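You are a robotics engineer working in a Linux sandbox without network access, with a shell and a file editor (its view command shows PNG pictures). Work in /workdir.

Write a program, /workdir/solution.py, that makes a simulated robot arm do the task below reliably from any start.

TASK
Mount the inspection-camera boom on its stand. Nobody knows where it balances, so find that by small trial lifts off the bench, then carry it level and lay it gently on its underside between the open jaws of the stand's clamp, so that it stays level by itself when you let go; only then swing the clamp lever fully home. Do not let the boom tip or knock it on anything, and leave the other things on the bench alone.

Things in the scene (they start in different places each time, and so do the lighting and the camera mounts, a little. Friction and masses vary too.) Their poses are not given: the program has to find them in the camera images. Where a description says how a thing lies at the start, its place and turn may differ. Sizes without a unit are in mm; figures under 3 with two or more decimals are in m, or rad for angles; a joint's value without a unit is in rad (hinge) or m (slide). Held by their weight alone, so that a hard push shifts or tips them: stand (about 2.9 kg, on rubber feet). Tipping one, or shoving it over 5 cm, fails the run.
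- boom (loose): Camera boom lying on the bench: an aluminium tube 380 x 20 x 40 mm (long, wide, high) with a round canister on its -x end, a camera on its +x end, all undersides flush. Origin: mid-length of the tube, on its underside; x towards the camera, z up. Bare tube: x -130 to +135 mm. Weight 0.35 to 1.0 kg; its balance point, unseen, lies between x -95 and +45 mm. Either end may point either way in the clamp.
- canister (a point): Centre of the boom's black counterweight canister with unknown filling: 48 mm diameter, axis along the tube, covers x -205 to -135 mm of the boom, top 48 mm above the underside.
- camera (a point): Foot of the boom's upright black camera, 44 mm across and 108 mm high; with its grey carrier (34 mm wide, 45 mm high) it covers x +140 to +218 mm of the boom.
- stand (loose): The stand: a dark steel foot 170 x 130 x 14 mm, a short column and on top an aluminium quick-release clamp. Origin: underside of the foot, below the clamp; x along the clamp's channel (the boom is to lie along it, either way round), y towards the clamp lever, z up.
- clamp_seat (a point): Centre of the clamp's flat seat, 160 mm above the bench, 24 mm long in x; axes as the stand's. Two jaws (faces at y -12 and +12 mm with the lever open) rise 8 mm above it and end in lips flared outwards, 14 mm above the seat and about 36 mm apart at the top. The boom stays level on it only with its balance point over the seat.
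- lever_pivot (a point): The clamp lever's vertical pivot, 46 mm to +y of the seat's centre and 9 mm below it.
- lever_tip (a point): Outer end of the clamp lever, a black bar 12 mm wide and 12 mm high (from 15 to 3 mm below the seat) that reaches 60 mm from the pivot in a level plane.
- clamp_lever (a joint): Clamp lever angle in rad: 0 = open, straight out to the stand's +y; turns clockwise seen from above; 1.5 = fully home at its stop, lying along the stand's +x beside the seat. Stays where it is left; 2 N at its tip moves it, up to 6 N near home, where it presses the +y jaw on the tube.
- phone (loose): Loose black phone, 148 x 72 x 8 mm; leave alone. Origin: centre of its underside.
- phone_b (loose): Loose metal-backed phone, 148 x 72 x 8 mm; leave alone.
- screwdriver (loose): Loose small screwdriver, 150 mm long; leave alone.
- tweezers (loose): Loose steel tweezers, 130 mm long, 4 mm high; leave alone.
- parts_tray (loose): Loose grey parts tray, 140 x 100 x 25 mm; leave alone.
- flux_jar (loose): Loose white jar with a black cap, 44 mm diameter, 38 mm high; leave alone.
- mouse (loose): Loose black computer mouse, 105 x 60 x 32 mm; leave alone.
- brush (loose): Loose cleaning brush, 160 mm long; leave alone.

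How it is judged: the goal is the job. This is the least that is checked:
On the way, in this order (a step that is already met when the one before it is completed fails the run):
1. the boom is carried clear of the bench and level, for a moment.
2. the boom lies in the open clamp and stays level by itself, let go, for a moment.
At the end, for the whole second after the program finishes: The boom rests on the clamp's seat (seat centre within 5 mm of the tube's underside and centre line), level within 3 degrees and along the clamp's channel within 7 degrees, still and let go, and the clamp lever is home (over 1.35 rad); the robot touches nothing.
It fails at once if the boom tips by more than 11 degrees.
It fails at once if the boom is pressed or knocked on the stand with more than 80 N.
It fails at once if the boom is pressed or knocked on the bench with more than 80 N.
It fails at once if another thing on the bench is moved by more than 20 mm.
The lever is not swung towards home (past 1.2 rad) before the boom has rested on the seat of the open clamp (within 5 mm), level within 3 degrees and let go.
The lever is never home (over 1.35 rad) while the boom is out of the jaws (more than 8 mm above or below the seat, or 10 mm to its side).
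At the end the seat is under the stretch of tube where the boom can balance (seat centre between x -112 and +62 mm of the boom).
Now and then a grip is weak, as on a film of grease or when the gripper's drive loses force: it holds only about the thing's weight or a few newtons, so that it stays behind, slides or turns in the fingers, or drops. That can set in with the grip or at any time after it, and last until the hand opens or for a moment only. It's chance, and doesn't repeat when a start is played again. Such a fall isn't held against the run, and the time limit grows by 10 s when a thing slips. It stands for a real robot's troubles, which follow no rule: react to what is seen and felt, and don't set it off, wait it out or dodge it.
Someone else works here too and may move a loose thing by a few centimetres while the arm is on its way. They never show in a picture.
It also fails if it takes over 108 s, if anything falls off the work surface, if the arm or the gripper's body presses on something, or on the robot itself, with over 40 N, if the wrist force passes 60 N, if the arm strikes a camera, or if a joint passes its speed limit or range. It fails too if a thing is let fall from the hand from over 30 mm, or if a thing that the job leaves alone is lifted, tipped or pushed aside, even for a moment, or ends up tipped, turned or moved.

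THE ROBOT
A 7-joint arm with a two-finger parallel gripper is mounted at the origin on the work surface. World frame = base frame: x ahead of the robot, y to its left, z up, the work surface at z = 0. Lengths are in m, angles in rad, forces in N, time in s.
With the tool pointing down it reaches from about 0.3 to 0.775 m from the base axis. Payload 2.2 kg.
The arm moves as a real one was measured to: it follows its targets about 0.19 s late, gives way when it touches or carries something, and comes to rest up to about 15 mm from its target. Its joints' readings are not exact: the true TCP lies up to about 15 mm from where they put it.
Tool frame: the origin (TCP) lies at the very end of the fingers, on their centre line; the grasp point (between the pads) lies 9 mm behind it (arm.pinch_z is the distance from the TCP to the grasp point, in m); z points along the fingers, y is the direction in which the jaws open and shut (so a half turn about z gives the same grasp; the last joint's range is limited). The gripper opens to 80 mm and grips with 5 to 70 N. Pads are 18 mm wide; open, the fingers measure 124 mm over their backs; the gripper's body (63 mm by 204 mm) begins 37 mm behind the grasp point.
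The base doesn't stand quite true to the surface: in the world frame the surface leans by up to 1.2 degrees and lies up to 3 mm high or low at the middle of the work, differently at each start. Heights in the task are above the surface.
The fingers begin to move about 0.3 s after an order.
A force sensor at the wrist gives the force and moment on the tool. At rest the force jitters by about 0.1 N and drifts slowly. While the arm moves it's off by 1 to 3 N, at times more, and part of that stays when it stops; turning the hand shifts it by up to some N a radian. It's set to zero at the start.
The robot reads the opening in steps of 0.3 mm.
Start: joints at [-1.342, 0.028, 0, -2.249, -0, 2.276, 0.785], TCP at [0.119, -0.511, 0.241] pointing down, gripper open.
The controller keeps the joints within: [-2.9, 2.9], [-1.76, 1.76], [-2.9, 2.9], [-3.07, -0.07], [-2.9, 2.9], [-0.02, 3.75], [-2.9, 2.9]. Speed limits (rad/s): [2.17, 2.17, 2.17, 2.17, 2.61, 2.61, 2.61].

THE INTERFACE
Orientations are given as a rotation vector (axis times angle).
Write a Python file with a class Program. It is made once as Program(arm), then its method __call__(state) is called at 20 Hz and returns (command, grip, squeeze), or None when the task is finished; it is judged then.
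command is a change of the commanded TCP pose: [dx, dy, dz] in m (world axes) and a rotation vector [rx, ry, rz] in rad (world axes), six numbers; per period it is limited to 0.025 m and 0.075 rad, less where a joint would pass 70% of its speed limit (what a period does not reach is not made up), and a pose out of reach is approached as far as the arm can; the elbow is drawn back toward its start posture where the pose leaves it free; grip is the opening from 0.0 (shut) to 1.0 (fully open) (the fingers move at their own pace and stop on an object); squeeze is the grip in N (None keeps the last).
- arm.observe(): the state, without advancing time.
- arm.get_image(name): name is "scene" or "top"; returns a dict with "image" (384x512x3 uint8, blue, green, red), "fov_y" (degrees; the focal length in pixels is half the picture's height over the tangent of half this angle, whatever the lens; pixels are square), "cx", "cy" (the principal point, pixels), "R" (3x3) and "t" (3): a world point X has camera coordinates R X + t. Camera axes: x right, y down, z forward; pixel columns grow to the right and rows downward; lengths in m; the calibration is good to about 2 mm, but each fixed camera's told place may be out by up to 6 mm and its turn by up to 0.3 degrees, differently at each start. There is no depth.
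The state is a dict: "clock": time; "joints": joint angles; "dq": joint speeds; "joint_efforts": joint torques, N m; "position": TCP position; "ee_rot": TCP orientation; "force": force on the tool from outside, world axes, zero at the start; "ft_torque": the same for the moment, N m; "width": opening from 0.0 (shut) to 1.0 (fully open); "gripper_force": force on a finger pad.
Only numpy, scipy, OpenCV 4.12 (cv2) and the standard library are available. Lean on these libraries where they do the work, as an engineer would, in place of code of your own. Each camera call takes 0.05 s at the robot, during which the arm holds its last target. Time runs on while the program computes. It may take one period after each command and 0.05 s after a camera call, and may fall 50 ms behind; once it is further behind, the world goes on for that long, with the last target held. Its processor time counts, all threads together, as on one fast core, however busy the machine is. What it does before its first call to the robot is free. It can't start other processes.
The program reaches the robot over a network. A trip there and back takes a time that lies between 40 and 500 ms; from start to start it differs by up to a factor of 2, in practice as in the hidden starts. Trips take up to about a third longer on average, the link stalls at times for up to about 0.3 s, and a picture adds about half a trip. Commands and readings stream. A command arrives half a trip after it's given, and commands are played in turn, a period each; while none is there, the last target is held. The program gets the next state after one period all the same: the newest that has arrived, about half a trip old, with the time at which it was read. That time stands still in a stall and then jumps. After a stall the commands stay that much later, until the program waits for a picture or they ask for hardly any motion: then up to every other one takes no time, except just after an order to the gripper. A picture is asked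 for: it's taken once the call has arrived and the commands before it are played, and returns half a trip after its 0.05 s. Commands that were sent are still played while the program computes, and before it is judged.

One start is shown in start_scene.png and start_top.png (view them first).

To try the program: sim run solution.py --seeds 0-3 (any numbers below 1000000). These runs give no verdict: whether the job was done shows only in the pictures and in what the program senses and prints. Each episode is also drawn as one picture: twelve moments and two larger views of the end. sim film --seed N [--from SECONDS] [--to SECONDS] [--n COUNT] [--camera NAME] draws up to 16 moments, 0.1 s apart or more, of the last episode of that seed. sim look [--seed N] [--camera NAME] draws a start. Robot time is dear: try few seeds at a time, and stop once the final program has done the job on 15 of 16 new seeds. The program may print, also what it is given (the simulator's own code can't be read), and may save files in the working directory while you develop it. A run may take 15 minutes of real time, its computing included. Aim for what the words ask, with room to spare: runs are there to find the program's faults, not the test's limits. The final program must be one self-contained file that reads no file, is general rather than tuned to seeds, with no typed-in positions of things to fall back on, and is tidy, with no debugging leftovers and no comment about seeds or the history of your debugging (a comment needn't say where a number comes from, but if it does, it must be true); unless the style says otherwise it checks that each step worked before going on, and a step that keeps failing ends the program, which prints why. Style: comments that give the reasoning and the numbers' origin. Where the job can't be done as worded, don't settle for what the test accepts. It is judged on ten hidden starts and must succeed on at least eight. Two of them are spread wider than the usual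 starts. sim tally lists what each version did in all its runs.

View /workdir/start_scene.png

View /workdir/start_top.png

```bash
cd /workdir; ls -la; sim --help; sim run --help; sim look --help; sim film --help; nproc; python3 -V
```

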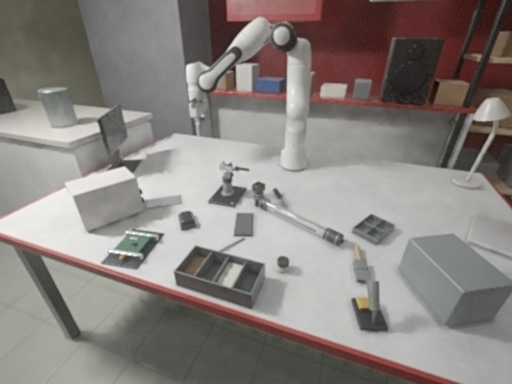

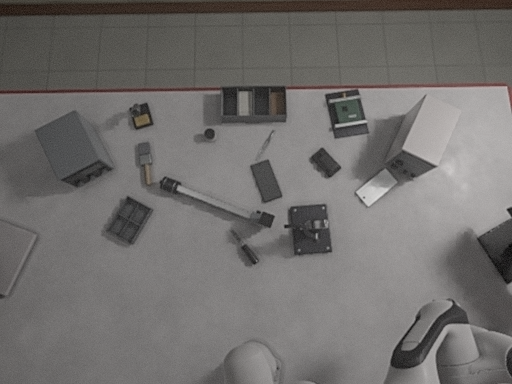

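```text
total 524
drwxr-xr-x  3 agent agent   4096 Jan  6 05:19 .
drwxr-xr-x 23 root  root    4096 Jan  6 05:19 ..
drwxr-xr-x  2 agent agent   4096 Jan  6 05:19 pics
-rw-r--r--  1 agent agent 255037 Jan  1  1970 start_scene.png
-rw-r--r--  1 agent agent 264586 Jan  1  1970 start_top.png
usage: sim [-h] {run,look,film,tally} ...

positional arguments:
  {run,look,film,tally}

options:
  -h, --help            show this help message and exit
usage: sim run [-h] [--seeds SEEDS] [--film] program

positional arguments:
  program

options:
  -h, --help     show this help message and exit
  --seeds SEEDS
  --film
usage: sim look [-h] [--seed SEED] [--camera CAMERA]

options:
  -h, --help       show this help message and exit
  --seed SEED
  --camera CAMERA
usage: sim film [-h] [--seed SEED] [--from START] [--to STOP] [--n N]
                [--camera CAMERA]

options:
  -h, --help       show this help message and exit
  --seed SEED
  --from START
  --to STOP
  --n N
  --camera CAMERA
4
Python 3.13.15
```

```bash
cd /workdir; for s in 0 1 2; do sim look --seed $s; done; sim look --seed 3 --camera top; ls -la pics; sim tally; python3 -c "import cv2,scipy,numpy;print(cv2.__version__,scipy.__version__,numpy.__version__)"; pip list 2>/dev/null
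```

```text
picture: /workdir/pics/look_1.png
picture: /workdir/pics/look_2.png
picture: /workdir/pics/look_3.png
picture: /workdir/pics/look_4.png
total 1032
drwxr-xr-x 2 agent agent   4096 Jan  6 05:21 .
drwxr-xr-x 3 agent agent   4096 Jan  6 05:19 ..
-rw-r--r-- 1 agent agent 249418 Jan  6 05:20 look_1.png
-rw-r--r-- 1 agent agent 258343 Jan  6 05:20 look_2.png
-rw-r--r-- 1 agent agent 262331 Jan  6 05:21 look_3.png
-rw-r--r-- 1 agent agent 269323 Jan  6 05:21 look_4.png
no runs yet
4.12.0 1.16.1 2.3.5
```

```bash
cd /workdir; cat > probe.py <<'E'
import numpy as np, cv2, pickle, time, os
class Program:
    def __init__(s, arm):
        s.arm=arm; s.n=0
    def __call__(s, st):
        d={'st':st}
        for c in ('top','scene'):
            d[c]=[s.arm.get_image(c) for i in range(4)]
            print(c, s.arm.observe()['clock'])
        print(st, s.arm.pinch_z, [a for a in dir(s.arm)])
        for c in ('top','scene'): print({k:v for k,v in d[c][0].items() if k!='image'})
        os.makedirs('data',exist_ok=True)
        n=len(os.listdir('data'))
        pickle.dump(d,open('data/p%d_%d.pkl'%(n,time.time()*1000%1e6),'wb'))
        return None
E
time sim run probe.py --seeds 0-3; ls data pics
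```

View /workdir/pics/look_1.png

View /workdir/pics/look_4.png

```text
seed 0: ran (4.11 s)
  peaks (forces smoothed over 0.04 s; joint_speed as a share of its limit): {'wrist_N': 0.06, 'joint_speed': 0.0}
  printed:
    top 1.275
    scene 2.7
    {'clock': 0.0, 'joints': array([-1.34205560e+00,  2.65892403e-02,  1.11620556e-04, -2.24814653e+00,
            2.05330263e-09,  2.27646123e+00,  7.85406394e-01]), 'dq': array([-2.84716446e-03, -6.56810444e-04, -2.47964383e-03,  2.20027391e-05,
            1.25407858e-03,  4.25134320e-03,  4.20087960e-04]), 'joint_efforts': array([ -0.08232749, -28.6330466 ,  -0.03032784,  20.7739405 ,
             0.47633419,   2.22268417,  -0.0341505 ]), 'position': array([ 0.11918539, -0.51167106,  0.24200205]), 'ee_rot': array([ 2.45970280e+00, -1.95262316e+00,  2.12498223e-03]), 'force': array([0., 0., 0.]), 'ft_torque': array([-0.00190081, -0.00122952, -0.00285913]), 'gripper_force': 0.0, 'width': 0.9994285714285716} 0.0088 ['PlanningError', '__class__', '__delattr__', '__dict__', '__dir__', '__doc__', '__eq__', '__format__', '__ge__', '__getattribute__', '__getstate__', '__gt__', '__hash__', '__init__', '__init_subclass__', '__le__', '__lt__', '__module__', '__ne__', '__new__', '__reduce__', '__reduce_ex__', '__repr__', '__setattr__', '__sizeof__', '__str__', '__subclasshook__', '__weakref__', 'get_image', 'observe', 'pinch_z']
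    {'fov_y': 56.561418158191984, 'cx': 255.83924228086283, 'cy': 188.96140300283875, 'R': array([[-0.02454505, -0.99960966, -0.01334441],
           [-0.9753535 ,  0.02687309, -0.21900545],
           [ 0.21927857,  0.00764001, -0.97563238]]), 't': array([-0.01975117,  0.59017076,  1.13165217])}
    {'fov_y': 71.47483314394307, 'cx': 256.80206123221933, 'cy': 189.2618728261429, 'R': array([[-0.34501686,  0.93841382,  0.01851688],
           [ 0.49141378,  0.19741091, -0.84825788],
           [-0.79967235, -0.28356382, -0.52925957]]), 't': array([ 0.21076547, -0.17838901,  1.55771263])}
seed 1: ran (5.55 s)
  peaks (forces smoothed over 0.04 s; joint_speed as a share of its limit): {'wrist_N': 0.07, 'joint_speed': 0.0}
  printed:
    top 1.9167
    scene 4.0917
    {'clock': 0.0, 'joints': array([-1.34209936e+00,  2.65872033e-02,  1.00775065e-04, -2.24815310e+00,
            1.09158924e-06,  2.27647158e+00,  7.85398104e-01]), 'dq': array([-0.00242071, -0.00061226,  0.00318897,  0.00191977,  0.00149769,
            0.00221556,  0.00154907]), 'joint_efforts': array([  0.48169682, -28.80373869,   0.51891194,  20.69779248,
             0.47456777,   2.20983183,  -0.0350667 ]), 'position': array([ 0.11915749, -0.51167734,  0.24200118]), 'ee_rot': array([ 2.45965436e+00, -1.95267897e+00,  2.13260547e-03]), 'force': array([0., 0., 0.]), 'ft_torque': array([ 0.00282141, -0.00645526,  0.00190986]), 'gripper_force': 0.0, 'width': 0.9994285714285716} 0.0088 ['PlanningError', '__class__', '__delattr__', '__dict__', '__dir__', '__doc__', '__eq__', '__format__', '__ge__', '__getattribute__', '__getstate__', '__gt__', '__hash__', '__init__', '__init_subclass__', '__le__', '__lt__', '__module__', '__ne__', '__new__', '__reduce__', '__reduce_ex__', '__repr__', '__setattr__', '__sizeof__', '__str__', '__subclasshook__', '__weakref__', 'get_image', 'observe', 'pinch_z']
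    {'fov_y': 56.561418158191984, 'cx': 255.83924228086283, 'cy': 188.96140300283875, 'R': array([[-3.91232045e-02, -9.99202081e-01, -8.03589863e-03],
           [-9.76690971e-01,  3.99379360e-02, -2.10902129e-01],
           [ 2.11054784e-01, -4.02577509e-04, -9.77474151e-01]]), 't': array([0.00443299, 0.58768144, 1.15764708])}
    {'fov_y': 71.47483314394307, 'cx': 256.80206123221933, 'cy': 189.2618728261429, 'R': array([[-0.31416457,  0.94928904,  0.01228603],
           [ 0.4659428 ,  0.16545207, -0.86920821],
           [-0.82716258, -0.26734984, -0.49429357]]), 't': array([ 0.18588433, -0.17430718,  1.54649374])}
seed 2: ran (4.83 s)
  peaks (forces smoothed over 0.04 s; joint_speed as a share of its limit): {'wrist_N': 0.06, 'joint_speed': 0.0}
  printed:
    top 1.6333
    scene 3.4083
    {'clock': 0.0, 'joints': array([-1.34202539e+00,  2.65947745e-02,  1.14368479e-04, -2.24814616e+00,
           -3.33181001e-06,  2.27647554e+00,  7.85401022e-01]), 'dq': array([ 0.00168825,  0.00116042,  0.00143773, -0.00232459,  0.00127548,
           -0.0001401 ,  0.00030734]), 'joint_efforts': array([ -0.21758721, -28.59156884,  -0.1699454 ,  20.7915961 ,
             0.48096001,   2.22676086,  -0.04320402]), 'position': array([ 0.11920254, -0.51166992,  0.24200057]), 'ee_rot': array([ 2.45973637e+00, -1.95256863e+00,  2.13384407e-03]), 'force': array([0., 0., 0.]), 'ft_torque': array([ 0.00071056,  0.00370705, -0.002019  ]), 'gripper_force': 0.0, 'width': 0.9994285714285716} 0.0088 ['PlanningError', '__class__', '__delattr__', '__dict__', '__dir__', '__doc__', '__eq__', '__format__', '__ge__', '__getattribute__', '__getstate__', '__gt__', '__hash__', '__init__', '__init_subclass__', '__le__', '__lt__', '__module__', '__ne__', '__new__', '__reduce__', '__reduce_ex__', '__repr__', '__setattr__', '__sizeof__', '__str__', '__subclasshook__', '__weakref__', 'get_image', 'observe', 'pinch_z']
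    {'fov_y': 56.561418158191984, 'cx': 255.83924228086283, 'cy': 188.96140300283875, 'R': array([[-0.09850791, -0.99506985, -0.01149716],
           [-0.96909447,  0.09854942, -0.2261502 ],
           [ 0.22616828, -0.01113575, -0.97402459]]), 't': array([0.02524609, 0.59224804, 1.15117933])}
    {'fov_y': 71.47483314394307, 'cx': 256.80206123221933, 'cy': 189.2618728261429, 'R': array([[-0.3475162 ,  0.93763548, -0.00849697],
           [ 0.4938681 ,  0.17532451, -0.85167812],
           [-0.79707389, -0.30016832, -0.52399636]]), 't': array([ 0.23403838, -0.19378835,  1.56293206])}
seed 3: ran (5.48 s)
  peaks (forces smoothed over 0.04 s; joint_speed as a share of its limit): {'wrist_N': 0.05, 'joint_speed': 0.0}
  printed:
    top 1.9083
    scene 3.975
    {'clock': 0.0, 'joints': array([-1.34195772e+00,  2.65879775e-02,  1.36018681e-04, -2.24814768e+00,
            6.73368267e-06,  2.27647045e+00,  7.85402391e-01]), 'dq': array([ 0.00018074,  0.00203752, -0.00089537, -0.00190456, -0.00059419,
           -0.00110278,  0.00028838]), 'joint_efforts': array([ -0.62173421, -28.84118654,  -0.56674874,  20.65827889,
             0.48081181,   2.21214141,  -0.03004974]), 'position': array([ 0.11924911, -0.51165792,  0.24200303]), 'ee_rot': array([ 2.45982088e+00, -1.95247247e+00,  2.14218699e-03]), 'force': array([0., 0., 0.]), 'ft_torque': array([-0.00187777, -0.00261044, -0.00399182]), 'gripper_force': 0.0, 'width': 0.9994285714285716} 0.0088 ['PlanningError', '__class__', '__delattr__', '__dict__', '__dir__', '__doc__', '__eq__', '__format__', '__ge__', '__getattribute__', '__getstate__', '__gt__', '__hash__', '__init__', '__init_subclass__', '__le__', '__lt__', '__module__', '__ne__', '__new__', '__reduce__', '__reduce_ex__', '__repr__', '__setattr__', '__sizeof__', '__str__', '__subclasshook__', '__weakref__', 'get_image', 'observe', 'pinch_z']
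    {'fov_y': 56.561418158191984, 'cx': 255.83924228086283, 'cy': 188.96140300283875, 'R': array([[ 0.02315881, -0.99967028, -0.01109057],
           [-0.97688629, -0.02027017, -0.21279635],
           [ 0.21250138,  0.01576233, -0.97703363]]), 't': array([-0.02028324,  0.5670332 ,  1.15656071])}
    {'fov_y': 71.47483314394307, 'cx': 256.80206123221933, 'cy': 189.2618728261429, 'R': array([[-0.3388743 ,  0.9407945 , -0.008362  ],
           [ 0.5086693 ,  0.17573143, -0.84283688],
           [-0.79146683, -0.28986925, -0.53810414]]), 't': array([ 0.22650806, -0.20403266,  1.55499136])}
4 run
data:
p0_876531.pkl
p1_876951.pkl
p2_877456.pkl
p3_877505.pkl

pics:
look_1.png
look_2.png
look_3.png
look_4.png

real	0m6.469s
user	0m0.039s
sys	0m0.000s
```

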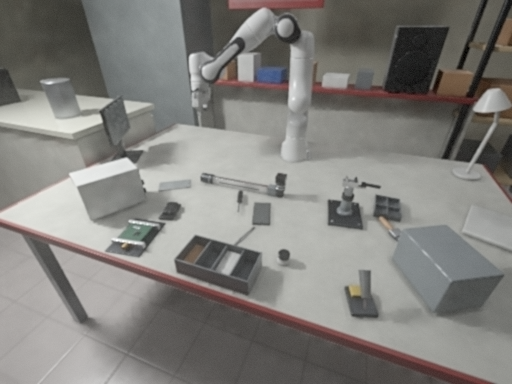

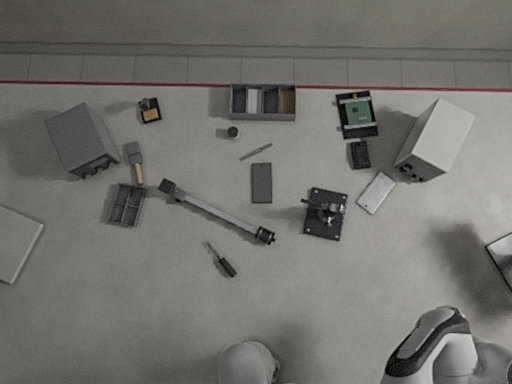

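```bash
cd /workdir; cat > z.py <<'E'
import pickle,glob,cv2,numpy as np
fs=sorted(glob.glob('data/p*.pkl'))
rows=[]
for f in fs:
    d=pickle.load(open(f,'rb'))
    t=np.mean([x['image'] for x in d['top']],0).astype('uint8')
    s=np.mean([x['image'] for x in d['scene']],0).astype('uint8')
    print(np.std([x['image'].astype(float) for x in d['top']],0).mean(), np.std([x['image'].astype(float) for x in d['scene']],0).mean())
    for c in('top','scene'): print(-d[c][0]['R'].T@d[c][0]['t'])
    rows.append(np.hstack([cv2.resize(t[150:280,120:380],None,fx=3.5,fy=3.5,interpolation=cv2.INTER_CUBIC),cv2.resize(s[140:270,160:420],None,fx=3.5,fy=3.5,interpolation=cv2.INTER_CUBIC)]))
cv2.imwrite('z.png',np.vstack(rows))
E
python3 z.py
```

View /workdir/z.png

```text
2.102381709049701 1.11978769474993
[ 0.32699326 -0.04424901  1.23306354]
[1.40604017 0.27914166 0.66921172]
2.2490611509898106 1.3046868010086319
[ 0.31607099 -0.02042483  1.25550425]
[1.42281036 0.28367585 0.65591403]
2.177797008031827 1.1730160661026574
[ 0.30862595 -0.02701278  1.25043635]
[1.411267  0.2735016 0.6666751]
2.144929527961795 1.1032179290758455
[ 0.32982964 -0.01857529  1.25554898]
[1.41881719 0.26583638 0.6106289 ]
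```

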